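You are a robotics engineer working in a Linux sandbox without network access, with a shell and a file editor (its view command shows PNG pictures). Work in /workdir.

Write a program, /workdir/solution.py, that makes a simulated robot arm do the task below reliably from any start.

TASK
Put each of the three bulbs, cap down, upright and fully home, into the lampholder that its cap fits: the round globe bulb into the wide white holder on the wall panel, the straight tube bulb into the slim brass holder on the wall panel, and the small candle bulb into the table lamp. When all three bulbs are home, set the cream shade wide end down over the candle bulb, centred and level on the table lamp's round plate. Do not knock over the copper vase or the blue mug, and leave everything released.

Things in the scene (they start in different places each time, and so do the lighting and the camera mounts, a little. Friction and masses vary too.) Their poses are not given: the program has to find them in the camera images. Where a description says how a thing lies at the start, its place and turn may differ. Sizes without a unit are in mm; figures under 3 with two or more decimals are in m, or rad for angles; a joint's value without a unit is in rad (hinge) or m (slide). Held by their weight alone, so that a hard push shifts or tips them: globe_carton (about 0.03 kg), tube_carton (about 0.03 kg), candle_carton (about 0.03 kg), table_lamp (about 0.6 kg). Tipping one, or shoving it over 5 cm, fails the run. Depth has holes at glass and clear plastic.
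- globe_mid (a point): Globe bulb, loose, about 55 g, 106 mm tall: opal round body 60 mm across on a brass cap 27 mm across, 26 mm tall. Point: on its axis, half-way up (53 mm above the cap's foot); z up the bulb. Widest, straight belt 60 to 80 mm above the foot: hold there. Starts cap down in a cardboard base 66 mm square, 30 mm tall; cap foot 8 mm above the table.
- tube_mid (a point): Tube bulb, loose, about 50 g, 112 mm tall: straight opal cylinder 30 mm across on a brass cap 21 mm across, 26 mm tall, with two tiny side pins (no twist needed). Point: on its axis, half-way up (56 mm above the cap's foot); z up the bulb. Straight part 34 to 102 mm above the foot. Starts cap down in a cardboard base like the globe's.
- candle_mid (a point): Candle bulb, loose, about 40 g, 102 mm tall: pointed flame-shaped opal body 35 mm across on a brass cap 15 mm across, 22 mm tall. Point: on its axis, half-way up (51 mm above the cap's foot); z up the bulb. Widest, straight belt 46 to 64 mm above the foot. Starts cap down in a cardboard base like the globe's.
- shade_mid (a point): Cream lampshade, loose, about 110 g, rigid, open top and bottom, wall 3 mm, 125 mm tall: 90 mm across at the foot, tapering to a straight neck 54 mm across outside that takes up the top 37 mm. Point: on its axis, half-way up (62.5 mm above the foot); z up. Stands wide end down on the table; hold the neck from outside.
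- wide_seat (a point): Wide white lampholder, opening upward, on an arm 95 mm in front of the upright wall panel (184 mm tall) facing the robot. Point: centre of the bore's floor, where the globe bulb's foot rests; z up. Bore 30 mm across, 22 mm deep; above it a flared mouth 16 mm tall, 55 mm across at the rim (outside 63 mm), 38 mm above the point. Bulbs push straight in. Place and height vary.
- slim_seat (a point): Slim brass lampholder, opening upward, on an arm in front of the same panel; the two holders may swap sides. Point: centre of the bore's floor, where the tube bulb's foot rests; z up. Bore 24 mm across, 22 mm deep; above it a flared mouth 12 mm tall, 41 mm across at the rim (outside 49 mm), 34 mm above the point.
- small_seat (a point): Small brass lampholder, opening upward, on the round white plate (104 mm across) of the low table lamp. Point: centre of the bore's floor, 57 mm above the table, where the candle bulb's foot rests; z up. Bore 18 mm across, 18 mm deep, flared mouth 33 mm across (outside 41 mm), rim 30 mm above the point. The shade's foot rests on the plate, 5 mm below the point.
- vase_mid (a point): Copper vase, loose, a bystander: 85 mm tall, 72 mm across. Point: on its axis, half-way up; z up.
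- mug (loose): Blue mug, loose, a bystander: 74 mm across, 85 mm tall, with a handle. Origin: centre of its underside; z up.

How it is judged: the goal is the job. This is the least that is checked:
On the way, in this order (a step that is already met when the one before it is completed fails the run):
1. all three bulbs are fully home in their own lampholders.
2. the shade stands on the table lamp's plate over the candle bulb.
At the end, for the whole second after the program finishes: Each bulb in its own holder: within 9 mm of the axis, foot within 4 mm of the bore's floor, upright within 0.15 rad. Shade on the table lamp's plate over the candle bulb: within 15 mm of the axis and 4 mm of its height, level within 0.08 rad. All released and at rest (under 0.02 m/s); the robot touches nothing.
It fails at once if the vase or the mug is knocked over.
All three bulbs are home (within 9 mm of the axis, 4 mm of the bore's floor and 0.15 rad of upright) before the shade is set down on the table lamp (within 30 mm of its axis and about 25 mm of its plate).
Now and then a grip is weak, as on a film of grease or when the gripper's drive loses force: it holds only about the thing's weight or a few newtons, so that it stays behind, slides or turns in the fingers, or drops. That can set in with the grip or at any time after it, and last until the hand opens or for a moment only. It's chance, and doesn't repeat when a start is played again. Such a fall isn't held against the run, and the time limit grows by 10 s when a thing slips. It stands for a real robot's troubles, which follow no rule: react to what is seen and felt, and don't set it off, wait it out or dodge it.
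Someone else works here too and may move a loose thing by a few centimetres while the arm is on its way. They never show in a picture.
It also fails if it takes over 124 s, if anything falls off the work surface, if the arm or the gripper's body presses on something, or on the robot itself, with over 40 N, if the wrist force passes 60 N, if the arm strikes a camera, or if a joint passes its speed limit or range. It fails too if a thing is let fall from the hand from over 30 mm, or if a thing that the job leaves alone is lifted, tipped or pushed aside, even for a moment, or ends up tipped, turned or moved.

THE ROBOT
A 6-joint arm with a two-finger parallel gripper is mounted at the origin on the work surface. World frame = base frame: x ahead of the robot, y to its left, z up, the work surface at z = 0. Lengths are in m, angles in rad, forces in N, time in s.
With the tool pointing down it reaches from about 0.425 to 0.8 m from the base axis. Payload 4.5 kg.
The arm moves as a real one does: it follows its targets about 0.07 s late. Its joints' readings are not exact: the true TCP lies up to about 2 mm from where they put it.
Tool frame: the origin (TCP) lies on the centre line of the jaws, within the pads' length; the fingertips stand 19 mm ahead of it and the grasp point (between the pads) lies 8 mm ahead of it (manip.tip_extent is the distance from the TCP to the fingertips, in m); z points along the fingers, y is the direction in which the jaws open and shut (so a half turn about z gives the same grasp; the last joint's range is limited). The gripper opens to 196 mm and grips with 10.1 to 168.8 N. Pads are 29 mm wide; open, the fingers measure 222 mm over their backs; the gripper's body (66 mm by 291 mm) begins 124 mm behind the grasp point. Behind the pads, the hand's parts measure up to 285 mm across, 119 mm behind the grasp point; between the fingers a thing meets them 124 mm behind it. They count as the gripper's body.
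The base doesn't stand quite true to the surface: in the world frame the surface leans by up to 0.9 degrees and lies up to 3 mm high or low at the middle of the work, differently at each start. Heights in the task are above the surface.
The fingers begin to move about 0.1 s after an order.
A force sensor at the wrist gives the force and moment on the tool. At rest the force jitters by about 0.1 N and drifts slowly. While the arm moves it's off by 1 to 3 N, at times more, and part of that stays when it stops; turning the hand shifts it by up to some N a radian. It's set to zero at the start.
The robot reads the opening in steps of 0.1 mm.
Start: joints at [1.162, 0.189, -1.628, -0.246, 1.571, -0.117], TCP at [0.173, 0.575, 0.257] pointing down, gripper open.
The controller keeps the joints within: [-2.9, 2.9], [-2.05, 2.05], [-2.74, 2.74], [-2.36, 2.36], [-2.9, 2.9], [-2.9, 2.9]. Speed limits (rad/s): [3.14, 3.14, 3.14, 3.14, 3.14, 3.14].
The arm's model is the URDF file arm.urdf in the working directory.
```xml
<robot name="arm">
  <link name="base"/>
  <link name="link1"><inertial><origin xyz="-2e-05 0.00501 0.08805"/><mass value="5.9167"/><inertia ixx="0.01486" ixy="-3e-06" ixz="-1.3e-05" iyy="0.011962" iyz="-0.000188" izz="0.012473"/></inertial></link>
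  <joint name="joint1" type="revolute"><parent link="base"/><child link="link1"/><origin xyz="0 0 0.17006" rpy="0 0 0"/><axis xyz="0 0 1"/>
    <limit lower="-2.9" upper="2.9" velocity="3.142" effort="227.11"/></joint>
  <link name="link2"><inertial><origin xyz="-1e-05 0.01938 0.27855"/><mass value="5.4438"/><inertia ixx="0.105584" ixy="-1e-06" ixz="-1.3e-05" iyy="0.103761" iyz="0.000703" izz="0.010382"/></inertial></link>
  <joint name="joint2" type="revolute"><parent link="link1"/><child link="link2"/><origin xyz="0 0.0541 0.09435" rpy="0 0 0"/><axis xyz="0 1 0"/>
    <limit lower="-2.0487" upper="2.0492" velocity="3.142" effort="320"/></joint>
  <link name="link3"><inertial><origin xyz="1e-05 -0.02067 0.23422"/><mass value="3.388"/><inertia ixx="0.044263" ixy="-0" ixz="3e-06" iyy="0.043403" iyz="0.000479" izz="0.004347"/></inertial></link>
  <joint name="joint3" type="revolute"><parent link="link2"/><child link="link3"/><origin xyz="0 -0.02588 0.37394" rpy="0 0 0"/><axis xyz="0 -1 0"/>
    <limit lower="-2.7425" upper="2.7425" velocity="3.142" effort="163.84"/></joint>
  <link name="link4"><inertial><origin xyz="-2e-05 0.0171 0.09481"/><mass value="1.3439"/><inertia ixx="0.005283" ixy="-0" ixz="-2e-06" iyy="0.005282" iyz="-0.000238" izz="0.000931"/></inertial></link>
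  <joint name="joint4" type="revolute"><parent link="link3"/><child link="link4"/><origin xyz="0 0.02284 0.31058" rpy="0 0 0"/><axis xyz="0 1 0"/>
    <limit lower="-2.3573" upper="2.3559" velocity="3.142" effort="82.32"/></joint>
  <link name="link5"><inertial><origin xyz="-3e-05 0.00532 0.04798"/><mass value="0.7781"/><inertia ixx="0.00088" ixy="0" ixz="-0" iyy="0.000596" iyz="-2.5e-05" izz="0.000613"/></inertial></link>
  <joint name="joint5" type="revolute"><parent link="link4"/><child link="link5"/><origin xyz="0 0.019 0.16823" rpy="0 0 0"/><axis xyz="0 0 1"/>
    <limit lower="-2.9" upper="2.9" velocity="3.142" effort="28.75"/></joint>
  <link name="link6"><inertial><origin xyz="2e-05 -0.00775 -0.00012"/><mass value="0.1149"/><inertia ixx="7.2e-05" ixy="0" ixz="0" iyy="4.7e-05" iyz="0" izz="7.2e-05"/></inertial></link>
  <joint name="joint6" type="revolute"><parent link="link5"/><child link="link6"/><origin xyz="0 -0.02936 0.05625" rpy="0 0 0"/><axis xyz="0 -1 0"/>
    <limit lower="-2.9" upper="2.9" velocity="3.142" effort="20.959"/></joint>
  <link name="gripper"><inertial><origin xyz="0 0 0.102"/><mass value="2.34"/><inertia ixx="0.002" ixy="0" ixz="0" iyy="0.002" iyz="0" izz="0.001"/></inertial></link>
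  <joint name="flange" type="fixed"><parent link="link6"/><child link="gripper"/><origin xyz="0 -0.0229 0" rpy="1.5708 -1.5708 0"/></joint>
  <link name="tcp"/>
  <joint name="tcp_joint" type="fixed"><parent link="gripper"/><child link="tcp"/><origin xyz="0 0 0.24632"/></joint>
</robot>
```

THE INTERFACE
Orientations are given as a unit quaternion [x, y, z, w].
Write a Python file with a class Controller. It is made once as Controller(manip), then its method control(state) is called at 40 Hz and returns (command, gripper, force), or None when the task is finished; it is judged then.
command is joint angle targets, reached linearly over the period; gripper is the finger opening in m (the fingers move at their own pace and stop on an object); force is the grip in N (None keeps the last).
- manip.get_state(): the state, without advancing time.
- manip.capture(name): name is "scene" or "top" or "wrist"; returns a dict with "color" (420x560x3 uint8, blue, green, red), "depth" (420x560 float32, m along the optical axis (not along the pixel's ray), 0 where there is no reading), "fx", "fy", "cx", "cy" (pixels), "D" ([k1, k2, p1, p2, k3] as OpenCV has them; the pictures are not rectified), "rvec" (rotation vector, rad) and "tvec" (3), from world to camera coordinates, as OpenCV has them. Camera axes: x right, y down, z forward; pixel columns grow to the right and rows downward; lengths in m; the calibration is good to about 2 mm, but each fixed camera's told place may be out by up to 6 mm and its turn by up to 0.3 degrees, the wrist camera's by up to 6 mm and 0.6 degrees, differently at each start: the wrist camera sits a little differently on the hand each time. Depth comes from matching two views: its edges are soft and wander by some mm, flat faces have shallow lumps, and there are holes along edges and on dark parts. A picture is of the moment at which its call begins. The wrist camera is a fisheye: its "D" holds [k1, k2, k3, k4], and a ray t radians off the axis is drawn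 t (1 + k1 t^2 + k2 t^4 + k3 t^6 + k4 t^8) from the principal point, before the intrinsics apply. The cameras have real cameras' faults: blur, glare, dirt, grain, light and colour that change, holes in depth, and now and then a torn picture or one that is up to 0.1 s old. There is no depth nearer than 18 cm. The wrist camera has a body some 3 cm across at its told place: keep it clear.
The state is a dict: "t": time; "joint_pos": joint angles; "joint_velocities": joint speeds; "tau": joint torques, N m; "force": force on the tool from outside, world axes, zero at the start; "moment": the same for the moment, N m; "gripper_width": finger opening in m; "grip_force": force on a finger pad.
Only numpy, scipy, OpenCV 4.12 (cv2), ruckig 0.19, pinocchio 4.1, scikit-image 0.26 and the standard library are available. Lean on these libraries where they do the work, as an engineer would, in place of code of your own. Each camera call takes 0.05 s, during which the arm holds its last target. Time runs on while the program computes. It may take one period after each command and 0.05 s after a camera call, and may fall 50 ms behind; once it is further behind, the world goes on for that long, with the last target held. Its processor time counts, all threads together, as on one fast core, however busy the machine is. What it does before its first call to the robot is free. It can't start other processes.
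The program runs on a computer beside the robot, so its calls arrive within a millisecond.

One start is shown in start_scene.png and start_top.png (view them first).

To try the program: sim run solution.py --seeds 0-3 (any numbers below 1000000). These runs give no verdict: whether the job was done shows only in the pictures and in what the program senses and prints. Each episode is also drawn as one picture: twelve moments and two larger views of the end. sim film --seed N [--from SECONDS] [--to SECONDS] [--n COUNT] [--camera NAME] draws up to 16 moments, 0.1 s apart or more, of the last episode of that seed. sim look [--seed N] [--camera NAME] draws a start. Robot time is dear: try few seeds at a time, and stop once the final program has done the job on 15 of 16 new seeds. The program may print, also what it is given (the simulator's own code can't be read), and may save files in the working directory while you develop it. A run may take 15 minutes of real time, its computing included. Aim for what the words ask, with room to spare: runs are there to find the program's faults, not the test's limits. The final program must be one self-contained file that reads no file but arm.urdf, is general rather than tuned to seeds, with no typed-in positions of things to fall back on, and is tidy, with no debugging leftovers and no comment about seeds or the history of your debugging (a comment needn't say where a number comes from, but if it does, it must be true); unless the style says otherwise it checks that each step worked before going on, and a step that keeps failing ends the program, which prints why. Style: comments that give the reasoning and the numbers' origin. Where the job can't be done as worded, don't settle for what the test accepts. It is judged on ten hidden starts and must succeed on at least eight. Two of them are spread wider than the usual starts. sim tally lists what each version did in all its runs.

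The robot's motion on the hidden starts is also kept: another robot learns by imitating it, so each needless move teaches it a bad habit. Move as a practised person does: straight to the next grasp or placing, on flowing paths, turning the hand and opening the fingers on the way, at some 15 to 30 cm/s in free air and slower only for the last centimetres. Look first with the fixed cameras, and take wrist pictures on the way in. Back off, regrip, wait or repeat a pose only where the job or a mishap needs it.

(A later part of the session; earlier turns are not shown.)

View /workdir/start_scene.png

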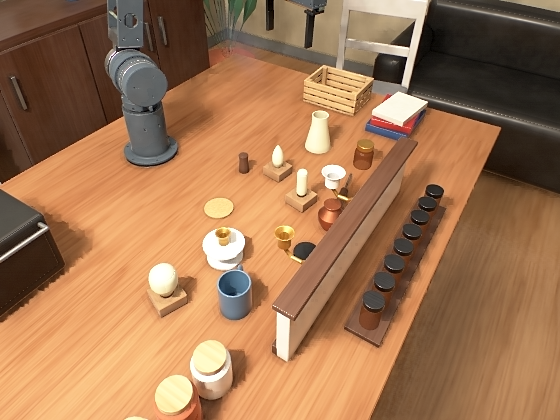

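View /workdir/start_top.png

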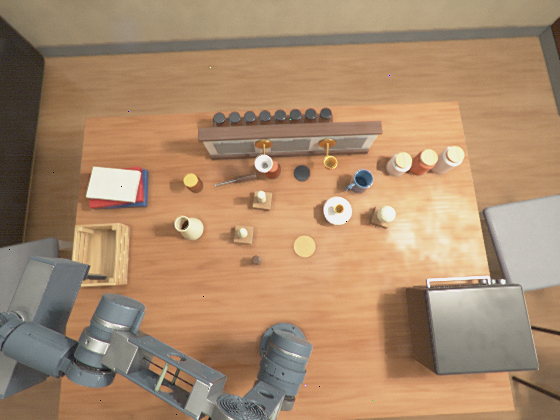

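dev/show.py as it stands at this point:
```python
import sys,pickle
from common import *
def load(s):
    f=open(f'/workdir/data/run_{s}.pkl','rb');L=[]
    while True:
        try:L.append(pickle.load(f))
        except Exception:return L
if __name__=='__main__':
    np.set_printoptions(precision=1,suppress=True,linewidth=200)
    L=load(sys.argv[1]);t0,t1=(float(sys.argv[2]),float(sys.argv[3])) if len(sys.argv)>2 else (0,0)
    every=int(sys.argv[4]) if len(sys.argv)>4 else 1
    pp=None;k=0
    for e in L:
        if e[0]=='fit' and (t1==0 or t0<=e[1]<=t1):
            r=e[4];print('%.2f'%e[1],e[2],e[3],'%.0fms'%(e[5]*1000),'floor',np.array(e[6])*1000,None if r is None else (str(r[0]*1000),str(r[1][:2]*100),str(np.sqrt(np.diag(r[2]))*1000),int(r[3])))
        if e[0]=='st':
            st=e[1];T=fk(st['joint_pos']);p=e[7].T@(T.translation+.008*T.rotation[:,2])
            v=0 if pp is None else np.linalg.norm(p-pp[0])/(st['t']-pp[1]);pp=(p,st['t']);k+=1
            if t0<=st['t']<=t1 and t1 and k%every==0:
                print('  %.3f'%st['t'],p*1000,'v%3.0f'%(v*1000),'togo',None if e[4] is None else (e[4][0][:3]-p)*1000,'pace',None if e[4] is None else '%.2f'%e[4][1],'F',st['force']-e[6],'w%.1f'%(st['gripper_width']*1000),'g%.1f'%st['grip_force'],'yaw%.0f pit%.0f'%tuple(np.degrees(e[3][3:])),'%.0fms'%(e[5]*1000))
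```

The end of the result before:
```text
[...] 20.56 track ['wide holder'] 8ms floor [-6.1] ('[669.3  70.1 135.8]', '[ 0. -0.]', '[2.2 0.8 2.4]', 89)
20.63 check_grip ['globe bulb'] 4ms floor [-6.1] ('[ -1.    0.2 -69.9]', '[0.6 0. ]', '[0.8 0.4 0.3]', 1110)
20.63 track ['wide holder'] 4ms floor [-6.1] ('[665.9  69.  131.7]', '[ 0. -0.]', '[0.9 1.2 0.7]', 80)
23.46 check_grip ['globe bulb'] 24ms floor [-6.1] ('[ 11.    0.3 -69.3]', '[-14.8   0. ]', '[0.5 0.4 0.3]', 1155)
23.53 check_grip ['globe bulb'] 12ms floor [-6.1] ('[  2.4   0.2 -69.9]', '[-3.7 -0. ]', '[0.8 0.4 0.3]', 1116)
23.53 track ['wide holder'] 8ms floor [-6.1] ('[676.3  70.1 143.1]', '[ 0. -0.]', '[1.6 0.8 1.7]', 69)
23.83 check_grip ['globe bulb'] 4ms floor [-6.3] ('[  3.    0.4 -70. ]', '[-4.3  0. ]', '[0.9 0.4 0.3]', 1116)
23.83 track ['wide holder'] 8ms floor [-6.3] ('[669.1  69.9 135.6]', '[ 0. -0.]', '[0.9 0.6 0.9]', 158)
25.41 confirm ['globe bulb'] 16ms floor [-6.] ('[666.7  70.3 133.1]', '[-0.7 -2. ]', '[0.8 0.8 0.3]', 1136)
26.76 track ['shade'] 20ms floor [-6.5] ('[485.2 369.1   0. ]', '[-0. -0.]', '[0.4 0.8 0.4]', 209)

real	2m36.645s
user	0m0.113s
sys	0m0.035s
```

```bash
cd /workdir/dev; python3 show.py 2 3.4 8.8 2; python3 show.py 2 13.6 15.2 2;  python3 show.py 2 20.5 25.5 3; ls -la ../data/run_2.pkl
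```

View /workdir/pics/film_7_2.png

```text
  3.408 [439.7 119.8 134.9] v 30 togo [ -0.8  -0.2 -54.4] pace 0.60 F [-0.5 -0.3  1.9] w64.1 g0.0 yaw0 pit0 0ms
  3.458 [439.7 119.9 132.3] v 59 togo [ -0.8  -0.2 -51.8] pace 0.80 F [-0.6 -0.3  1.6] w64.1 g0.0 yaw0 pit0 0ms
  3.508 [439.7 119.8 128.3] v 87 togo [ -0.7  -0.2 -47.8] pace 1.00 F [ 0.  -0.3  2. ] w64.1 g0.0 yaw0 pit0 0ms
  3.558 [439.6 119.8 123.1] v111 togo [ -0.7  -0.1 -42.5] pace 1.00 F [0.3 0.3 0.7] w64.1 g0.0 yaw0 pit0 1ms
  3.608 [439.6 119.7 116.8] v128 togo [ -0.6  -0.  -36.3] pace 1.00 F [-1.  -1.   0.6] w64.1 g0.0 yaw0 pit0 1ms
  3.658 [439.4 119.6 110.3] v132 togo [ -0.5   0.1 -29.7] pace 1.00 F [-1.3 -1.4 -0.7] w64.1 g0.0 yaw0 pit0 0ms
  3.708 [439.3 119.5 103.9] v126 togo [ -0.3   0.2 -23.3] pace 1.00 F [-0.8 -1.2 -0.2] w64.1 g0.0 yaw0 pit0 0ms
  3.758 [439.2 119.4  98. ] v114 togo [ -0.2   0.3 -17.5] pace 1.00 F [-1.4  0.1 -0.3] w64.1 g0.0 yaw0 pit0 1ms
  3.808 [439.1 119.3  92.9] v 98 togo [ -0.2   0.3 -12.3] pace 1.00 F [-1.3  0.8 -0. ] w64.1 g0.0 yaw0 pit0 0ms
  3.858 [439.  119.3  88.7] v 80 togo [-0.1  0.4 -8.1] pace 1.00 F [-0.7 -0.9  0.4] w64.1 g0.0 yaw0 pit0 0ms
  3.908 [439.  119.3  85.4] v 60 togo [-0.1  0.4 -4.9] pace 1.00 F [-0.8  0.3  0. ] w64.1 g0.0 yaw0 pit0 0ms
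  3.958 [439.  119.3  83.1] v 41 togo [-0.1  0.4 -2.6] pace 1.00 F [-0.4 -0.4 -0.8] w64.1 g0.0 yaw0 pit0 0ms
  4.008 [439.  119.4  81.7] v 24 togo [-0.1  0.3 -1.2] pace 1.00 F [ 0.2 -0.1 -1. ] w64.1 g0.0 yaw0 pit0 0ms
  4.058 [439.  119.4  81. ] v 11 togo [-0.1  0.2 -0.5] pace 1.00 F [ 0.1 -0.9 -0.9] w62.4 g0.0 yaw0 pit0 0ms
  4.108 [439.1 119.5  80.8] v  3 togo [-0.2  0.2 -0.3] pace 1.00 F [-0.4 -0.6 -0. ] w55.0 g0.0 yaw0 pit0 0ms
  4.158 [439.1 119.5  80.8] v  2 togo [-0.2  0.1 -0.3] pace 1.00 F [-0.8 -0.7  0.4] w45.1 g0.0 yaw0 pit0 0ms
  4.208 [439.2 119.6  80.8] v  1 togo [-0.2  0.1 -0.3] pace 1.00 F [-0.5 -0.7  0.3] w34.6 g0.0 yaw0 pit0 0ms
  4.258 [439.2 119.6  80.8] v  1 togo [ 231.4 -303.4  118.5] pace 1.00 F [-0.4 -0.9 -0.2] w29.5 g22.0 yaw0 pit0 0ms
  4.308 [439.2 119.6  80.8] v  0 togo [ 231.4 -303.4  118.5] pace 1.00 F [-0.4 -0.9  0.1] w29.5 g22.0 yaw0 pit0 0ms
  4.358 [439.2 119.6  80.8] v  0 togo [ 231.4 -303.4  118.5] pace 1.00 F [-0.2 -1.   0.4] w29.5 g22.0 yaw0 pit0 0ms
  4.408 [438.7 119.6  80.9] v 12 togo [ 231.8 -303.4  118.5] pace 1.00 F [-0.5 -0.8 -1.1] w29.5 g22.0 yaw0 pit0 0ms
  4.458 [438.1 119.5  81.7] v 24 togo [ 232.5 -303.3  117.7] pace 1.00 F [-1.1  0.1 -1.8] w29.5 g22.0 yaw0 pit0 0ms
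  4.508 [437.9 119.5  83.8] v 51 togo [ 232.7 -303.3  115.5] pace 1.00 F [-2.1  0.1 -1.5] w29.5 g22.0 yaw0 pit0 0ms
  4.558 [437.9 119.6  87.5] v 80 togo [ 232.6 -303.4  111.9] pace 1.00 F [ 0.1 -0.1 -2.6] w29.5 g22.0 yaw0 pit0 0ms
  4.608 [438.  119.7  92.6] v108 togo [ 232.6 -303.5  106.8] pace 1.00 F [-0.4 -2.  -1.5] w29.5 g22.0 yaw0 pit0 0ms
  4.658 [438.2 119.7  99. ] v137 togo [ 232.4 -303.5  100.3] pace 1.00 F [-1.2  0.1 -1.2] w29.5 g22.0 yaw0 pit0 0ms
  4.708 [438.8 119.1 106.8] v163 togo [ 231.8 -302.8   92.5] pace 1.00 F [-1.2 -1.1 -0.4] w29.5 g22.0 yaw0 pit0 0ms
4.78 check_grip ['tube bulb'] 12ms floor [-5.2] ('[ -0.8   0.  -77.5]', '[-0.3  0. ]', '[0.4 0.4 0.4]', 424)
  4.808 [443.1 115.  125.5] v203 togo [ 227.5 -298.7   73.9] pace 1.00 F [0.9 3.8 1.2] w29.5 g22.0 yaw0 pit0 0ms
  4.858 [445.5 111.2 133.3] v202 togo [ 225. -295.   66.] pace 1.00 F [-1.3  0.7 -3.8] w29.5 g22.0 yaw0 pit0 0ms
  4.908 [449.8 105.5 142.7] v242 togo [ 220.8 -289.3   56.7] pace 1.00 F [-2.1 -0.6 -1.7] w29.5 g22.0 yaw0 pit0 0ms
  4.958 [455.3  98.8 151.8] v254 togo [ 215.3 -282.5   47.6] pace 1.00 F [-3.   0.1 -1.4] w29.5 g22.0 yaw0 pit0 0ms
  5.008 [461.4  90.9 160. ] v260 togo [ 209.1 -274.7   39.3] pace 1.00 F [-1.4 -1.2 -2.5] w29.5 g22.0 yaw0 pit0 0ms
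  5.058 [468.   82.3 167.8] v270 togo [ 202.6 -266.1   31.5] pace 1.00 F [-2.  -0.6 -1.7] w29.5 g22.0 yaw0 pit0 0ms
  5.108 [475.   73.3 175.4] v275 togo [ 195.6 -257.1   24. ] pace 1.00 F [-0.3 -2.5 -2.7] w29.5 g22.0 yaw0 pit0 0ms
  5.158 [482.1  64.  182.5] v272 togo [ 188.5 -247.8   16.8] pace 1.00 F [-1.6 -1.5 -0.9] w29.5 g22.0 yaw0 pit0 0ms
  5.208 [489.2  54.7 189.3] v270 togo [ 181.4 -238.5   10. ] pace 1.00 F [-0.7 -1.7 -3.2] w29.5 g22.0 yaw0 pit0 1ms
  5.258 [496.3  45.3 195.9] v270 togo [ 174.3 -229.1    3.5] pace 1.00 F [0.4 0.  0.4] w29.5 g22.0 yaw0 pit0 0ms
  5.308 [503.5  35.9 202.3] v270 togo [ 167.1 -219.6   -3. ] pace 1.00 F [-1.3  0.5 -3.9] w29.5 g22.0 yaw0 pit0 0ms
  5.358 [510.8  26.3 208.6] v270 togo [ 159.8 -210.1   -9.2] pace 1.00 F [-0.8  0.6 -1.8] w29.5 g22.0 yaw0 pit0 0ms
  5.408 [518.1  16.7 214.6] v270 togo [ 152.5 -200.5  -15.2] pace 1.00 F [-2.8  1.8 -1.3] w29.5 g22.0 yaw0 pit0 0ms
  5.458 [525.5   7.  220.5] v270 togo [ 145.1 -190.8  -21.1] pace 1.00 F [-1.8 -1.5 -1.2] w29.5 g22.0 yaw0 pit0 0ms
  5.508 [532.9  -2.7 226.1] v270 togo [ 137.7 -181.1  -26.8] pace 1.00 F [-3.9 -0.4 -1.1] w29.5 g22.0 yaw0 pit0 0ms
  5.558 [540.4 -12.5 231.6] v270 togo [ 130.1 -171.3  -32.2] pace 1.00 F [-3.2  1.3 -0.1] w29.5 g22.0 yaw0 pit0 0ms
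  5.608 [548.  -22.3 236.8] v270 togo [ 122.6 -161.4  -37.4] pace 1.00 F [-1.8  0.9  0.2] w29.5 g22.0 yaw0 pit0 0ms
  5.658 [555.6 -32.3 241.8] v270 togo [ 115.  -151.5  -42.5] pace 1.00 F [-1.6 -0.6 -2.4] w29.5 g22.0 yaw0 pit0 1ms
  5.708 [563.3 -42.3 246.6] v270 togo [ 107.3 -141.5  -47.2] pace 1.00 F [ 1.4 -1.  -0.6] w29.5 g22.0 yaw0 pit0 0ms
5.81 check_grip ['tube bulb'] 12ms floor [-5.5] ('[ -1.6  -0.  -77.3]', '[0.5 0. ]', '[0.4 0.4 0.4]', 417)
5.81 track ['slim holder'] 24ms floor [-5.5] ('[ 670.1 -186.4  127.8]', '[-0. -0.]', '[0.4 0.4 0.4]', 593)
  5.758 [571.  -52.4 251.2] v271 togo [  99.7 -133.2  -51.2] pace 1.00 F [-2.9  0.7 -0.9] w29.5 g22.0 yaw0 pit-0 79ms
  5.858 [586.  -71.7 259.3] v203 togo [  84.7 -113.9  -59.4] pace 1.00 F [-5.1  2.9 -1.7] w29.5 g22.0 yaw0 pit-0 0ms
  5.908 [594.  -82.3 263.1] v288 togo [  76.7 -103.3  -63.2] pace 1.00 F [ 0.2 -3.3 -0. ] w29.5 g22.0 yaw0 pit-0 0ms
  5.958 [602.3 -93.7 267.1] v294 togo [ 68.4 -91.8 -67.1] pace 1.00 F [-2.6  0.4 -1.7] w29.5 g22.0 yaw0 pit-0 1ms
  6.008 [ 610.4 -105.1  270.7] v286 togo [ 60.3 -80.5 -70.8] pace 1.00 F [-1.5 -1.6 -1.5] w29.5 g22.0 yaw0 pit-0 0ms
  6.058 [ 618.4 -115.9  273.9] v275 togo [ 52.3 -69.7 -74. ] pace 1.00 F [-2.2 -1.2  1.9] w29.5 g22.0 yaw0 pit-0 0ms
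  6.108 [ 626.5 -126.5  276.7] v270 togo [ 44.2 -59.1 -76.8] pace 1.00 F [-1.1 -0.6 -0.4] w29.5 g22.0 yaw0 pit-0 0ms
6.21 check_grip ['tube bulb'] 12ms floor [-5.5] ('[ -1.2   0.1 -77.4]', '[0.1 0. ]', '[0.4 0.4 0.4]', 408)
6.21 track ['slim holder'] 16ms floor [-5.5] ('[ 670.3 -186.2  128. ]', '[0. 0.]', '[0.4 0.4 0.4]', 367)
  6.158 [ 634.5 -137.   279.1] v269 togo [ 36.4 -48.8 -79.3] pace 1.00 F [-3.9  2.6 -1.6] w29.5 g22.0 yaw0 pit-0 66ms
  6.258 [ 648.8 -155.8  282.1] v177 togo [ 22.1 -30.  -82.3] pace 1.00 F [-3.5  1.1 -0.2] w29.5 g22.0 yaw0 pit-0 1ms
  6.308 [ 655.5 -164.2  282.6] v216 togo [ 15.4 -21.6 -82.7] pace 1.00 F [ 0.5 -1.1 -0.1] w29.5 g22.0 yaw0 pit-0 0ms
  6.358 [ 661.1 -171.4  281.7] v172 togo [  9.8 -14.4 -81.9] pace 1.00 F [-0.2 -0.7  0.1] w29.5 g22.0 yaw0 pit-0 0ms
  6.408 [ 665.2 -176.9  279.5] v135 togo [  5.7  -8.9 -79.7] pace 1.00 F [ 0.3 -2.6 -0.3] w29.5 g22.0 yaw0 pit-0 0ms
  6.458 [ 667.8 -180.7  276.1] v110 togo [  3.1  -5.1 -76.3] pace 1.00 F [ 0.4 -1.3  0.3] w29.5 g22.0 yaw0 pit-0 0ms
6.56 check_grip ['tube bulb'] 4ms floor [-5.4] ('[ -1.2   0.  -77.6]', '[0.3 0. ]', '[0.4 0.4 0.4]', 417)
6.56 track ['slim holder'] 12ms floor [-5.4] ('[ 670.4 -185.1  128.1]', '[0. 0.]', '[0.6 0.4 0.4]', 204)
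  6.508 [ 669.5 -183.2  272. ] v 99 togo [  1.3  -2.  -71.9] pace 1.00 F [-0.  -2.1  0.5] w29.5 g22.0 yaw0 pit-0 40ms
  6.608 [ 670.9 -184.9  262.6] v 82 togo [ -0.   -0.2 -62.5] pace 1.00 F [-1.4 -1.6 -0.5] w29.5 g22.0 yaw0 pit-0 0ms
  6.658 [ 671.1 -185.1  257.5] v107 togo [ -0.3  -0.  -57.4] pace 0.95 F [-1.3 -2.1 -1.7] w29.5 g22.0 yaw0 pit-0 1ms
  6.708 [ 670.9 -185.1  252. ] v108 togo [ -0.1  -0.  -51.9] pace 0.62 F [ 0.9 -0.1 -3.1] w29.5 g22.0 yaw0 pit-0 0ms
  6.758 [ 670.6 -185.1  247.3] v 89 togo [  0.2  -0.1 -47.2] pace 0.22 F [ 0.7 -0.3 -2.5] w29.5 g22.0 yaw0 pit-0 0ms
  6.808 [ 670.4 -185.   244.1] v 56 togo [  0.4  -0.1 -43.9] pace 0.00 F [ 0.9 -0.1 -2. ] w29.5 g22.0 yaw0 pit-0 0ms
6.88 check_grip ['tube bulb'] 20ms floor [-5.2] ('[ -1.5  -0.  -77.4]', '[0.5 0. ]', '[0.4 0.4 0.4]', 424)
6.88 track ['slim holder'] 16ms floor [-5.2] ('[ 673.8 -185.   132.3]', '[0. 0.]', '[0.6 0.5 0.6]', 154)
6.96 check_grip ['tube bulb'] 16ms floor [-5.2] ('[ -0.9   0.2 -77.8]', '[0. 0.]', '[0.4 0.4 0.4]', 416)
6.96 track ['slim holder'] 12ms floor [-5.2] ('[ 671.4 -185.7  129.4]', '[ 0. -0.]', '[0.7 0.5 0.6]', 143)
  6.908 [ 670.6 -185.1  242.8] v  6 togo [  1.1  -0.8 -41.5] pace 0.10 F [-0.9 -0.4 -0.4] w29.5 g22.0 yaw0 pit-0 63ms
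  7.008 [ 671.  -185.3  242.7] v  6 togo [  0.7  -0.7 -41.5] pace 0.30 F [-0.6 -0.4  0.1] w29.5 g22.0 yaw0 pit-0 0ms
  7.058 [ 671.1 -185.3  242.4] v  5 togo [  0.6  -0.6 -41.2] pace 0.50 F [-0.7 -0.3  0. ] w29.5 g22.0 yaw0 pit-0 0ms
  7.108 [ 671.5 -185.5  241.8] v 19 togo [  0.2  -0.5 -40.5] pace 0.70 F [-0.5 -0.5  0.6] w29.5 g22.0 yaw0 pit-0 0ms
  7.158 [ 671.7 -185.6  240.2] v 37 togo [ -0.   -0.4 -39. ] pace 0.90 F [ 0.5 -0.6  0.4] w29.5 g22.0 yaw0 pit-0 0ms
  7.208 [ 671.9 -185.8  237.8] v 51 togo [ -0.2  -0.2 -36.6] pace 1.00 F [-0.6 -0.3  0.4] w29.5 g22.0 yaw0 pit-0 0ms
  7.258 [ 672.  -186.   234.7] v 67 togo [ -0.3  -0.  -33.5] pace 1.00 F [-0.8 -1.1  0.1] w29.5 g22.0 yaw0 pit-0 0ms
  7.308 [ 671.8 -186.   231.1] v 72 togo [ -0.2   0.  -29.9] pace 1.00 F [-0.7 -0.8 -0.7] w29.5 g22.0 yaw0 pit-0 1ms
  7.358 [ 671.7 -186.   227.7] v 66 togo [  0.    0.  -26.5] pace 1.00 F [-1.   0.2 -1. ] w29.5 g22.0 yaw0 pit-0 0ms
  7.408 [ 671.6 -186.   224.7] v 59 togo [  0.1   0.1 -23.5] pace 1.00 F [-0.8 -1.1 -1.3] w29.5 g22.0 yaw0 pit-0 0ms
  7.458 [ 671.6 -186.   222. ] v 55 togo [  0.1   0.1 -20.7] pace 1.00 F [-0.5 -0.9 -1.1] w29.5 g22.0 yaw0 pit-0 0ms
  7.508 [ 671.7 -186.   219.3] v 54 togo [  0.    0.1 -18. ] pace 1.00 F [-0.1 -0.7 -1.6] w29.5 g22.0 yaw0 pit-0 1ms
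  7.558 [ 671.7 -186.   216.6] v 53 togo [  0.    0.  -15.4] pace 1.00 F [-0.3 -0.8 -0.6] w29.5 g22.0 yaw0 pit-0 0ms
  7.608 [ 671.6 -186.   214.1] v 50 togo [  0.    0.  -12.8] pace 1.00 F [-0.2 -0.9  0.1] w29.5 g22.0 yaw0 pit-0 0ms
  7.658 [ 671.6 -186.   211.7] v 45 togo [  0.    0.  -10.5] pace 1.00 F [ 0.  -0.9 -1.2] w29.5 g22.0 yaw0 pit-0 0ms
  7.708 [ 671.6 -186.   209.7] v 39 togo [ 0.  -0.  -8.5] pace 1.00 F [-0.8 -0.9 -2. ] w29.5 g22.0 yaw0 pit-0 0ms
  7.758 [ 671.6 -186.   207.9] v 33 togo [ 0.  -0.  -6.7] pace 1.00 F [-1.5 -0.5 -1.7] w29.5 g22.0 yaw0 pit-0 0ms
  7.808 [ 671.6 -186.   206.5] v 27 togo [ 0.  -0.  -5.3] pace 1.00 F [-1.5 -0.7 -1.2] w29.5 g22.0 yaw0 pit-0 0ms
  7.858 [ 671.7 -186.   205.3] v 22 togo [ 0.  -0.  -4.1] pace 1.00 F [-1.5 -0.9 -1. ] w29.5 g22.0 yaw0 pit-0 0ms
  7.908 [ 671.7 -186.   204.4] v 18 togo [ 0.  -0.  -3.2] pace 1.00 F [-1.3 -1.  -1. ] w29.5 g22.0 yaw0 pit-0 0ms
  7.958 [ 671.7 -186.   203.5] v 16 togo [-0.   0.  -2.3] pace 1.00 F [-1.  -0.8 -0.7] w29.5 g22.0 yaw0 pit-0 0ms
  8.008 [ 671.7 -186.   202.8] v 15 togo [-0.   0.  -1.6] pace 1.00 F [-0.6 -0.7 -0.3] w29.5 g22.0 yaw0 pit-0 0ms
  8.058 [ 671.7 -186.   202. ] v 16 togo [-0.1  0.  -0.8] pace 1.00 F [-0.7 -0.4 -0.3] w29.5 g22.0 yaw0 pit-0 0ms
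  8.108 [ 671.7 -186.   201.2] v 16 togo [-0.1  0.   0. ] pace 1.00 F [-0.1 -0.5  0.1] w29.5 g22.0 yaw0 pit-0 0ms
  8.158 [ 671.9 -186.1  200.8] v  9 togo None pace None F [-1.5 -0.1  4.5] w29.5 g22.0 yaw0 pit-0 0ms
  8.208 [ 672.2 -186.2  200.8] v  2 togo None pace None F [-1.6 -0.2  2.8] w29.5 g22.0 yaw0 pit-0 0ms
  8.258 [ 672.1 -186.1  200.8] v  2 togo None pace None F [-1.4 -0.5  4. ] w29.5 g22.0 yaw0 pit-0 0ms
  8.308 [ 671.9 -186.1  200.6] v  6 togo None pace None F [-0.6 -0.3 -0. ] w31.0 g0.0 yaw0 pit-0 0ms
  8.358 [ 671.6 -186.   200.4] v  6 togo None pace None F [-1.2 -0.5 -0.4] w38.4 g0.0 yaw0 pit-0 0ms
8.43 confirm ['tube bulb'] 20ms floor [-5.] ('[ 670.1 -185.6  128.2]', '[ 0.4 -1. ]', '[0.4 0.7 0.4]', 449)
  8.458 [ 671.5 -185.9  200.3] v  1 togo [-209.   140.6 -142.5] pace 1.00 F [0.1 0.2 0.2] w51.7 g0.0 yaw0 pit-0 0ms
  8.508 [ 671.5 -185.9  200.3] v  1 togo [-209.   140.6 -142.4] pace 1.00 F [ 0.  -0.1  0.1] w53.2 g0.0 yaw0 pit-0 0ms
  8.558 [ 671.3 -185.9  200.3] v  4 togo [-208.8  140.5 -142.5] pace 1.00 F [-0.   0.  -0.6] w53.8 g0.0 yaw0 pit-0 0ms
  8.608 [ 671.2 -185.8  200.8] v 15 togo [-208.7  140.5 -143. ] pace 1.00 F [ 0.3 -0.3 -2.1] w53.9 g0.0 yaw0 pit-0 0ms
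  8.658 [ 671.  -185.7  202.7] v 49 togo [-208.5  140.3 -144.9] pace 1.00 F [ 0.6  0.3 -2.6] w53.9 g0.0 yaw0 pit-0 0ms
  8.708 [ 671.  -185.6  206.9] v 94 togo [-208.5  140.3 -149. ] pace 1.00 F [ 0.5 -0.1 -3.7] w53.9 g0.0 yaw0 pit-0 0ms
  8.758 [ 671.1 -185.6  213.2] v137 togo [-208.6  140.2 -155.4] pace 1.00 F [ 1.1  0.4 -2.7] w53.9 g0.0 yaw0 pit-0 2ms
  13.608 [ 417.3 -397.8  181.5] v156 togo [  9.6 -11.  -73.8] pace 1.00 F [-1.5 -3.5 -0.1] w34.3 g22.0 yaw0 pit-3 0ms
13.71 check_grip ['candle bulb'] 20ms floor [-3.2] ('[ -4.7   0.2 -53.8]', '[5.3 0. ]', '[0.5 0.4 0.7]', 437)
13.71 track ['table lamp'] 28ms floor [-3.2] ('[ 422.9 -409.6   57.3]', '[-0. -0.]', '[0.5 0.5 0.3]', 1084)
  13.658 [ 420.8 -402.4  177. ] v144 togo [  5.8  -9.3 -69.2] pace 1.00 F [0.4 0.  0.6] w34.3 g22.0 yaw0 pit-3 92ms
  13.758 [ 425.4 -407.5  167. ] v 88 togo [  1.1  -4.3 -59.2] pace 1.00 F [-0.1 -0.5 -0.2] w34.3 g22.0 yaw0 pit-3 1ms
  13.808 [ 426.7 -408.8  162.3] v104 togo [ -0.2  -2.9 -54.6] pace 1.00 F [ 0.6 -1.5 -0.2] w34.3 g22.0 yaw0 pit-3 0ms
  13.858 [ 427.1 -409.   157. ] v105 togo [ -0.6  -2.7 -49.3] pace 1.00 F [ 0.4 -0.3 -2.7] w34.3 g22.0 yaw0 pit-3 0ms
  13.908 [ 427.1 -409.5  152. ] v100 togo [ -0.6  -2.3 -44.3] pace 1.00 F [-0.3  0.7 -1.2] w34.3 g22.0 yaw0 pit-3 0ms
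  13.958 [ 427.  -410.4  147.4] v 91 togo [ -0.5  -1.4 -39.7] pace 1.00 F [-0.1  0.8 -1. ] w34.3 g22.0 yaw0 pit-3 0ms
  14.008 [ 427.  -411.1  143.3] v 81 togo [ -0.4  -0.6 -35.6] pace 1.00 F [-0.8 -1.5 -1.4] w34.3 g22.0 yaw0 pit-3 0ms
  14.058 [ 426.9 -411.5  139.7] v 72 togo [ -0.3  -0.3 -31.9] pace 1.00 F [ 0.2 -0.2 -1. ] w34.3 g22.0 yaw0 pit-3 0ms
  14.108 [ 426.8 -411.6  136.3] v 65 togo [ -0.3  -0.2 -28.6] pace 1.00 F [ 1.3 -0.2 -1.1] w34.3 g22.0 yaw0 pit-3 0ms
  14.158 [ 426.8 -411.6  133.3] v 59 togo [ -0.2  -0.2 -25.6] pace 1.00 F [ 1.4 -0.  -0.1] w34.3 g22.0 yaw0 pit-3 0ms
  14.208 [ 426.8 -411.7  130.5] v 56 togo [ -0.2  -0.1 -22.8] pace 1.00 F [-0.6  0.2 -1.2] w34.3 g22.0 yaw0 pit-3 0ms
  14.258 [ 426.6 -411.8  127.8] v 54 togo [ -0.1   0.1 -20. ] pace 0.88 F [-2.6  1.4  1.5] w34.3 g22.0 yaw0 pit-3 0ms
  14.308 [ 426.5 -411.8  125.2] v 50 togo [ -0.    0.1 -17.5] pace 1.00 F [-1.1  1.3 -0.8] w34.3 g22.0 yaw0 pit-3 0ms
  14.358 [ 426.4 -411.7  122.6] v 52 togo [  0.1  -0.  -14.9] pace 1.00 F [-0.8  0.3 -1. ] w34.3 g22.0 yaw0 pit-3 1ms
  14.408 [ 426.3 -411.7  120.2] v 49 togo [  0.1  -0.  -12.4] pace 1.00 F [-0.5  0.1 -1.1] w34.3 g22.0 yaw0 pit-3 0ms
  14.458 [ 426.3 -411.7  117.9] v 44 togo [  0.2  -0.  -10.2] pace 1.00 F [-1.   0.9 -1.5] w34.3 g22.0 yaw0 pit-3 0ms
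  14.508 [ 426.3 -411.7  115.9] v 39 togo [ 0.2  0.  -8.2] pace 1.00 F [-0.8  0.2 -1.7] w34.3 g22.0 yaw0 pit-3 0ms
  14.558 [ 426.3 -411.7  114.2] v 33 togo [ 0.2  0.  -6.5] pace 1.00 F [-1.1  1.2 -1.5] w34.3 g22.0 yaw0 pit-3 1ms
  14.608 [ 426.3 -411.8  112.8] v 27 togo [ 0.2  0.1 -5. ] pace 1.00 F [-0.7  1.2 -1. ] w34.3 g22.0 yaw0 pit-3 0ms
  14.658 [ 426.3 -411.8  111.6] v 22 togo [ 0.2  0.1 -3.9] pace 1.00 F [-0.4  1.6 -0.5] w34.3 g22.0 yaw0 pit-3 1ms
  14.708 [ 426.3 -411.8  110.7] v 18 togo [ 0.2  0.1 -3. ] pace 1.00 F [-0.4  1.1 -1.2] w34.3 g22.0 yaw0 pit-3 1ms
  14.758 [ 426.3 -411.9  110. ] v 12 togo None pace None F [-1.8  2.8  5.5] w34.3 g22.0 yaw0 pit-3 1ms
  14.808 [ 426.7 -412.2  110. ] v  6 togo None pace None F [-2.   1.   3.1] w34.3 g22.0 yaw0 pit-3 0ms
  14.858 [ 426.7 -412.2  110. ] v  0 togo None pace None F [-1.8  1.2  3.8] w34.3 g22.0 yaw0 pit-3 0ms
  14.908 [ 426.6 -412.1  109.9] v  6 togo None pace None F [-0.3  0.5 -0.7] w35.9 g0.0 yaw0 pit-3 0ms
  14.958 [ 426.4 -411.9  109.7] v  6 togo None pace None F [-0.8  0.1 -1.2] w43.4 g0.0 yaw0 pit-3 0ms
15.03 confirm ['candle bulb'] 24ms floor [-3.] ('[ 425.6 -412.2   59.8]', '[4.3 1.5]', '[0.5 0.6 0.5]', 489)
  15.058 [ 426.3 -411.8  109.6] v  2 togo [100.8 222.4 -34.8] pace 1.00 F [-0.1  0.3 -0.2] w56.8 g0.0 yaw0 pit-3 0ms
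  15.108 [ 426.3 -411.7  109.5] v  2 togo [100.8 222.3 -34.8] pace 1.00 F [-0.3  0.4 -0. ] w58.3 g0.0 yaw0 pit-3 0ms
  15.158 [ 426.1 -411.5  109.4] v  9 togo [101.  222.1 -34.7] pace 1.00 F [-0.2  0.6 -0.9] w58.7 g0.0 yaw0 pit-3 0ms
20.56 check_grip ['globe bulb'] 4ms floor [-6.1] ('[ -0.8   0.3 -69.9]', '[0.4 0. ]', '[0.8 0.4 0.3]', 1132)
20.56 track ['wide holder'] 8ms floor [-6.1] ('[669.3  70.1 135.8]', '[ 0. -0.]', '[2.2 0.8 2.4]', 89)
  20.508 [667.5  70.3 242.1] v 13 togo [  0.1  -0.2 -45.7] pace 0.00 F [ 0.   0.2 -0.7] w59.6 g22.0 yaw0 pit-1 39ms
20.63 check_grip ['globe bulb'] 4ms floor [-6.1] ('[ -1.    0.2 -69.9]', '[0.6 0. ]', '[0.8 0.4 0.3]', 1110)
20.63 track ['wide holder'] 4ms floor [-6.1] ('[665.9  69.  131.7]', '[ 0. -0.]', '[0.9 1.2 0.7]', 80)
  20.683 [667.9  70.2 243.7] v 13 togo [ -0.2   0.  -47.3] pace 0.00 F [ 0.3  0.9 -0.6] w59.6 g22.0 yaw0 pit-0 1ms
  20.758 [667.8  70.2 243.9] v  4 togo [ -0.1   0.  -47.5] pace 1.00 F [ 0.8  0.5 -0.6] w59.6 g22.0 yaw0 pit-0 18ms
  20.833 [667.8  70.2 243.6] v  2 togo [ -0.1   0.  -47.2] pace 1.00 F [ 0.1 -0.  -1.2] w59.6 g22.0 yaw0 pit-0 0ms
  20.908 [667.7  70.2 243.7] v  5 togo [ -0.    0.  -47.3] pace 1.00 F [-0.2 -0.1 -1.1] w59.6 g22.0 yaw0 pit-0 0ms
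  20.983 [667.6  70.2 244.8] v 20 togo [  0.1   0.  -48.4] pace 1.00 F [ 0.6  0.  -1.7] w59.6 g22.0 yaw0 pit-0 0ms
  21.058 [667.4  70.1 247.8] v 54 togo [  0.3   0.1 -51.4] pace 1.00 F [ 0.3  1.1 -2.3] w59.6 g22.0 yaw0 pit-0 1ms
  21.133 [667.4  70.1 254.5] v106 togo [  0.3   0.1 -58.1] pace 1.00 F [-0.5 -0.8 -2.2] w59.6 g22.0 yaw0 pit-0 0ms
  21.208 [667.7  70.1 263.5] v121 togo [ -0.1   0.1 -67. ] pace 1.00 F [-0.6  1.1  0. ] w59.6 g22.0 yaw0 pit-0 0ms
  21.283 [668.   70.2 271.5] v 96 togo [ -0.3   0.  -75.1] pace 1.00 F [0.2 1.6 0.4] w59.6 g22.0 yaw0 pit-0 0ms
  21.358 [668.1  70.2 276.1] v 43 togo [ -0.5   0.  -79.7] pace 1.00 F [-0.2  0.4  1.7] w59.6 g22.0 yaw0 pit-0 0ms
  21.433 [668.   70.2 276.2] v 18 togo [ -0.4   0.  -79.8] pace 1.00 F [ 0.5 -0.2  0.7] w59.6 g22.0 yaw0 pit-0 0ms
  21.508 [667.9  70.1 272.4] v 65 togo [ -0.3   0.1 -76. ] pace 1.00 F [0.8 0.2 1. ] w59.6 g22.0 yaw0 pit-0 0ms
  21.583 [667.9  70.  265.1] v112 togo [ -0.3   0.2 -68.7] pace 1.00 F [-0.8 -0.6 -0.5] w59.6 g22.0 yaw0 pit-0 1ms
  21.658 [667.6  69.9 256.4] v116 togo [  0.1   0.3 -59.9] pace 1.00 F [-0.9  0.2 -0.1] w59.6 g22.0 yaw0 pit-0 0ms
  21.733 [667.5  69.8 248.2] v106 togo [  0.2   0.4 -51.8] pace 1.00 F [-0.3 -0.1  0.3] w59.6 g22.0 yaw0 pit-0 0ms
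  21.808 [667.5  69.7 240.8] v 95 togo [  0.2   0.5 -44.4] pace 1.00 F [ 0.4 -1.3 -2. ] w59.6 g22.0 yaw0 pit-0 0ms
  21.883 [667.5  69.6 234.2] v 84 togo [  0.1   0.6 -37.8] pace 1.00 F [ 0.9 -2.  -0. ] w59.6 g22.0 yaw0 pit-0 0ms
  21.958 [667.6  69.6 228.5] v 72 togo [  0.1   0.6 -32. ] pace 1.00 F [ 0.1 -1.2 -1.1] w59.6 g22.0 yaw0 pit-0 0ms
  22.033 [667.6  69.7 223.6] v 62 togo [  0.    0.5 -27.2] pace 1.00 F [ 0.7 -0.6 -0.5] w59.6 g22.0 yaw0 pit-0 0ms
  22.108 [667.7  69.9 219.3] v 56 togo [ -0.    0.3 -22.9] pace 1.00 F [ 0.5 -0.3 -0.1] w59.6 g22.0 yaw0 pit-0 0ms
  22.183 [667.7  70.  215.2] v 55 togo [ -0.1   0.2 -18.8] pace 1.00 F [0.1 0.6 0. ] w59.6 g22.0 yaw0 pit-0 0ms
  22.258 [667.7  70.1 211.1] v 53 togo [ -0.    0.1 -14.7] pace 1.00 F [ 0.3 -1.  -0.9] w59.6 g22.0 yaw0 pit-0 0ms
  22.333 [667.6  70.2 207.4] v 47 togo [  0.   0. -11.] pace 1.00 F [ 0.6 -0.1 -0.6] w59.6 g22.0 yaw0 pit-0 0ms
  22.408 [667.6  70.2 204.4] v 38 togo [ 0.   0.  -7.9] pace 1.00 F [ 0.4 -1.  -0.4] w59.6 g22.0 yaw0 pit-0 0ms
  22.483 [667.6  70.2 202. ] v 29 togo [ 0.  -0.  -5.6] pace 1.00 F [ 0.1 -0.3 -1.6] w59.6 g22.0 yaw0 pit-0 1ms
  22.558 [667.6  70.2 200.2] v 21 togo [ 0.  -0.  -3.8] pace 1.00 F [ 0.4 -0.4 -1.3] w59.6 g22.0 yaw0 pit-0 0ms
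  22.633 [667.7  70.2 198.9] v 16 togo [-0.  -0.  -2.5] pace 1.00 F [ 0.1 -0.3 -0.7] w59.6 g22.0 yaw0 pit-0 0ms
  22.708 [667.7  70.2 197.7] v 15 togo [-0.1 -0.  -1.3] pace 1.00 F [-0.   0.1 -0.4] w59.6 g22.0 yaw0 pit-0 0ms
  22.783 [668.   70.2 197. ] v 11 togo [-0.4 -0.  -0.6] pace 1.00 F [-0.7 -0.6  4.1] w59.6 g22.0 yaw0 pit-0 1ms
  22.858 [668.6  70.2 196.9] v  8 togo [-1.   0.  -0.5] pace 1.00 F [-3.9 -1.4 11.4] w59.6 g22.0 yaw0 pit-0 0ms
  22.933 [669.2  70.2 196.9] v  7 togo [-1.5  0.1 -0.5] pace 1.00 F [-6.7 -2.4 15.6] w59.6 g22.0 yaw0 pit-0 13ms
  23.008 [669.   70.1 197. ] v  6 togo [-1.4  0.1 -0.6] pace 1.00 F [-3.  -1.6  3.1] w59.6 g22.0 yaw0 pit-0 0ms
  23.083 [668.8  70.2 197.1] v  5 togo [-1.1  0.1 -0.6] pace 1.00 F [-1.5 -1.1 -0.8] w59.6 g22.0 yaw0 pit-0 0ms
  23.158 [668.4  70.2 197.6] v 14 togo [-0.8  0.  -1.2] pace 1.00 F [-0.3 -0.7 -1.4] w59.6 g22.0 yaw0 pit-0 0ms
  23.233 [668.3  70.2 200.8] v 61 togo [-0.6 -0.  -4.4] pace 1.00 F [ 0.8 -0.2 -2.3] w59.6 g22.0 yaw0 pit-0 0ms
  23.308 [668.4  70.3 208.1] v114 togo [ -0.8  -0.1 -11.6] pace 1.00 F [-0.1 -0.4 -2.1] w59.6 g22.0 yaw0 pit-0 0ms
  23.383 [668.5  70.5 218.9] v160 togo [ -0.9  -0.3 -22.5] pace 1.00 F [ 0.8  1.6 -2.1] w59.6 g22.0 yaw0 pit-0 1ms
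23.46 check_grip ['globe bulb'] 24ms floor [-6.1] ('[ 11.    0.3 -69.3]', '[-14.8   0. ]', '[0.5 0.4 0.3]', 1155)
23.53 check_grip ['globe bulb'] 12ms floor [-6.1] ('[  2.4   0.2 -69.9]', '[-3.7 -0. ]', '[0.8 0.4 0.3]', 1116)
23.53 track ['wide holder'] 8ms floor [-6.1] ('[676.3  70.1 143.1]', '[ 0. -0.]', '[1.6 0.8 1.7]', 69)
  23.558 [669.   70.9 253.6] v189 togo [ -1.7  -0.7 -57.2] pace 1.00 F [ 1.1 -0.1  3. ] w59.6 g22.0 yaw0 pit-0 0ms
  23.633 [668.7  71.  264.6] v143 togo [ -1.4  -0.8 -68.2] pace 1.00 F [-0.5 -0.2  1.2] w59.6 g22.0 yaw0 pit0 0ms
  23.708 [668.5  71.1 272.5] v 82 togo [ -1.3  -0.9 -76. ] pace 1.00 F [-0.1  0.3  2.5] w59.6 g22.0 yaw0 pit1 0ms
23.83 check_grip ['globe bulb'] 4ms floor [-6.3] ('[  3.    0.4 -70. ]', '[-4.3  0. ]', '[0.9 0.4 0.3]', 1116)
23.83 track ['wide holder'] 8ms floor [-6.3] ('[669.1  69.9 135.6]', '[ 0. -0.]', '[0.9 0.6 0.9]', 158)
  23.783 [668.4  71.2 273.6] v 20 togo [ -1.2  -1.6 -76. ] pace 1.00 F [0.5 0.2 3.9] w59.6 g22.0 yaw0 pit2 39ms
  23.908 [667.5  71.  263. ] v101 togo [ -0.3  -1.4 -65.5] pace 1.00 F [-0.6  0.   0.9] w59.6 g22.0 yaw0 pit2 0ms
  23.983 [667.3  70.6 254.4] v115 togo [ -0.1  -1.1 -56.9] pace 1.00 F [-0.7 -0.6 -1.5] w59.6 g22.0 yaw0 pit2 0ms
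  24.058 [667.   70.2 246.4] v103 togo [  0.2  -0.6 -48.9] pace 1.00 F [ 0.4 -0.5 -1.3] w59.6 g22.0 yaw0 pit2 0ms
  24.133 [667.1  70.  239.3] v 91 togo [  0.1  -0.4 -41.7] pace 1.00 F [ 1.4 -0.  -0.3] w59.6 g22.0 yaw0 pit2 0ms
  24.208 [667.1  69.9 233. ] v 79 togo [  0.1  -0.3 -35.5] pace 1.00 F [ 0.9 -0.4 -0.2] w59.6 g22.0 yaw0 pit2 0ms
  24.283 [667.1  69.8 227.7] v 67 togo [  0.1  -0.2 -30.2] pace 1.00 F [-0.1 -0.7 -1.3] w59.6 g22.0 yaw0 pit2 1ms
  24.358 [667.2  69.7 223.2] v 58 togo [  0.   -0.2 -25.7] pace 1.00 F [-0.5 -0.1 -1.3] w59.6 g22.0 yaw0 pit2 0ms
  24.433 [667.2  69.6 219.1] v 54 togo [ -0.   -0.1 -21.6] pace 1.00 F [ 0.2 -0.2 -0.8] w59.6 g22.0 yaw0 pit2 0ms
  24.508 [667.5  69.5 215.3] v 49 togo [ -0.3   0.  -17.8] pace 1.00 F [ 1.5 -0.5 -0.3] w59.6 g22.0 yaw0 pit2 0ms
  24.583 [667.5  69.5 211.4] v 52 togo [ -0.3   0.1 -13.9] pace 1.00 F [ 1.8 -0.5 -0.9] w59.6 g22.0 yaw0 pit2 0ms
  24.658 [667.4  69.4 207.8] v 45 togo [ -0.2   0.2 -10.3] pace 1.00 F [ 2.1 -0.4 -0.7] w59.6 g22.0 yaw0 pit2 1ms
  24.733 [667.4  69.3 204.9] v 36 togo [-0.1  0.2 -7.4] pace 1.00 F [ 1.8 -0.7 -1.8] w59.6 g22.0 yaw0 pit2 0ms
  24.808 [667.3  69.3 202.7] v 27 togo [-0.1  0.3 -5.2] pace 1.00 F [ 1.7  0.4 -1. ] w59.6 g22.0 yaw0 pit2 1ms
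  24.883 [667.3  69.3 201. ] v 20 togo [-0.1  0.3 -3.5] pace 1.00 F [ 1.9  0.5 -0.3] w59.6 g22.0 yaw0 pit2 0ms
  24.958 [667.3  69.3 199.8] v 16 togo [-0.1  0.3 -2.2] pace 1.00 F [ 2.2  0.5 -0.7] w59.6 g22.0 yaw0 pit2 0ms
  25.033 [667.4  69.2 198.6] v 16 togo [-0.1  0.3 -1.1] pace 1.00 F [ 1.7  0.4 -0.9] w59.6 g22.0 yaw0 pit2 0ms
  25.108 [667.3  69.3 197.4] v 16 togo [-0.1  0.3  0.1] pace 1.00 F [ 1.8  0.1 -1.1] w59.6 g22.0 yaw0 pit2 0ms
  25.183 [667.8  69.3 197.1] v  4 togo None pace None F [1.3 0.  2.9] w59.6 g22.0 yaw0 pit2 0ms
  25.258 [667.6  69.3 197.1] v  2 togo None pace None F [ 1.  -0.4  5. ] w59.6 g22.0 yaw0 pit2 0ms
  25.333 [667.1  69.4 196.6] v  8 togo None pace None F [ 0.1 -0.3 -1.2] w68.7 g0.0 yaw0 pit2 0ms
25.41 confirm ['globe bulb'] 16ms floor [-6.] ('[666.7  70.3 133.1]', '[-0.7 -2. ]', '[0.8 0.8 0.3]', 1136)
  25.458 [667.   69.5 196.6] v  0 togo [-183.   303.9  -97.7] pace 1.00 F [ 0.2 -0.2  0.1] w82.7 g0.0 yaw0 pit2 1ms
-rw-r--r-- 1 agent agent 67108864 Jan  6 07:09 ../data/run_2.pkl
```

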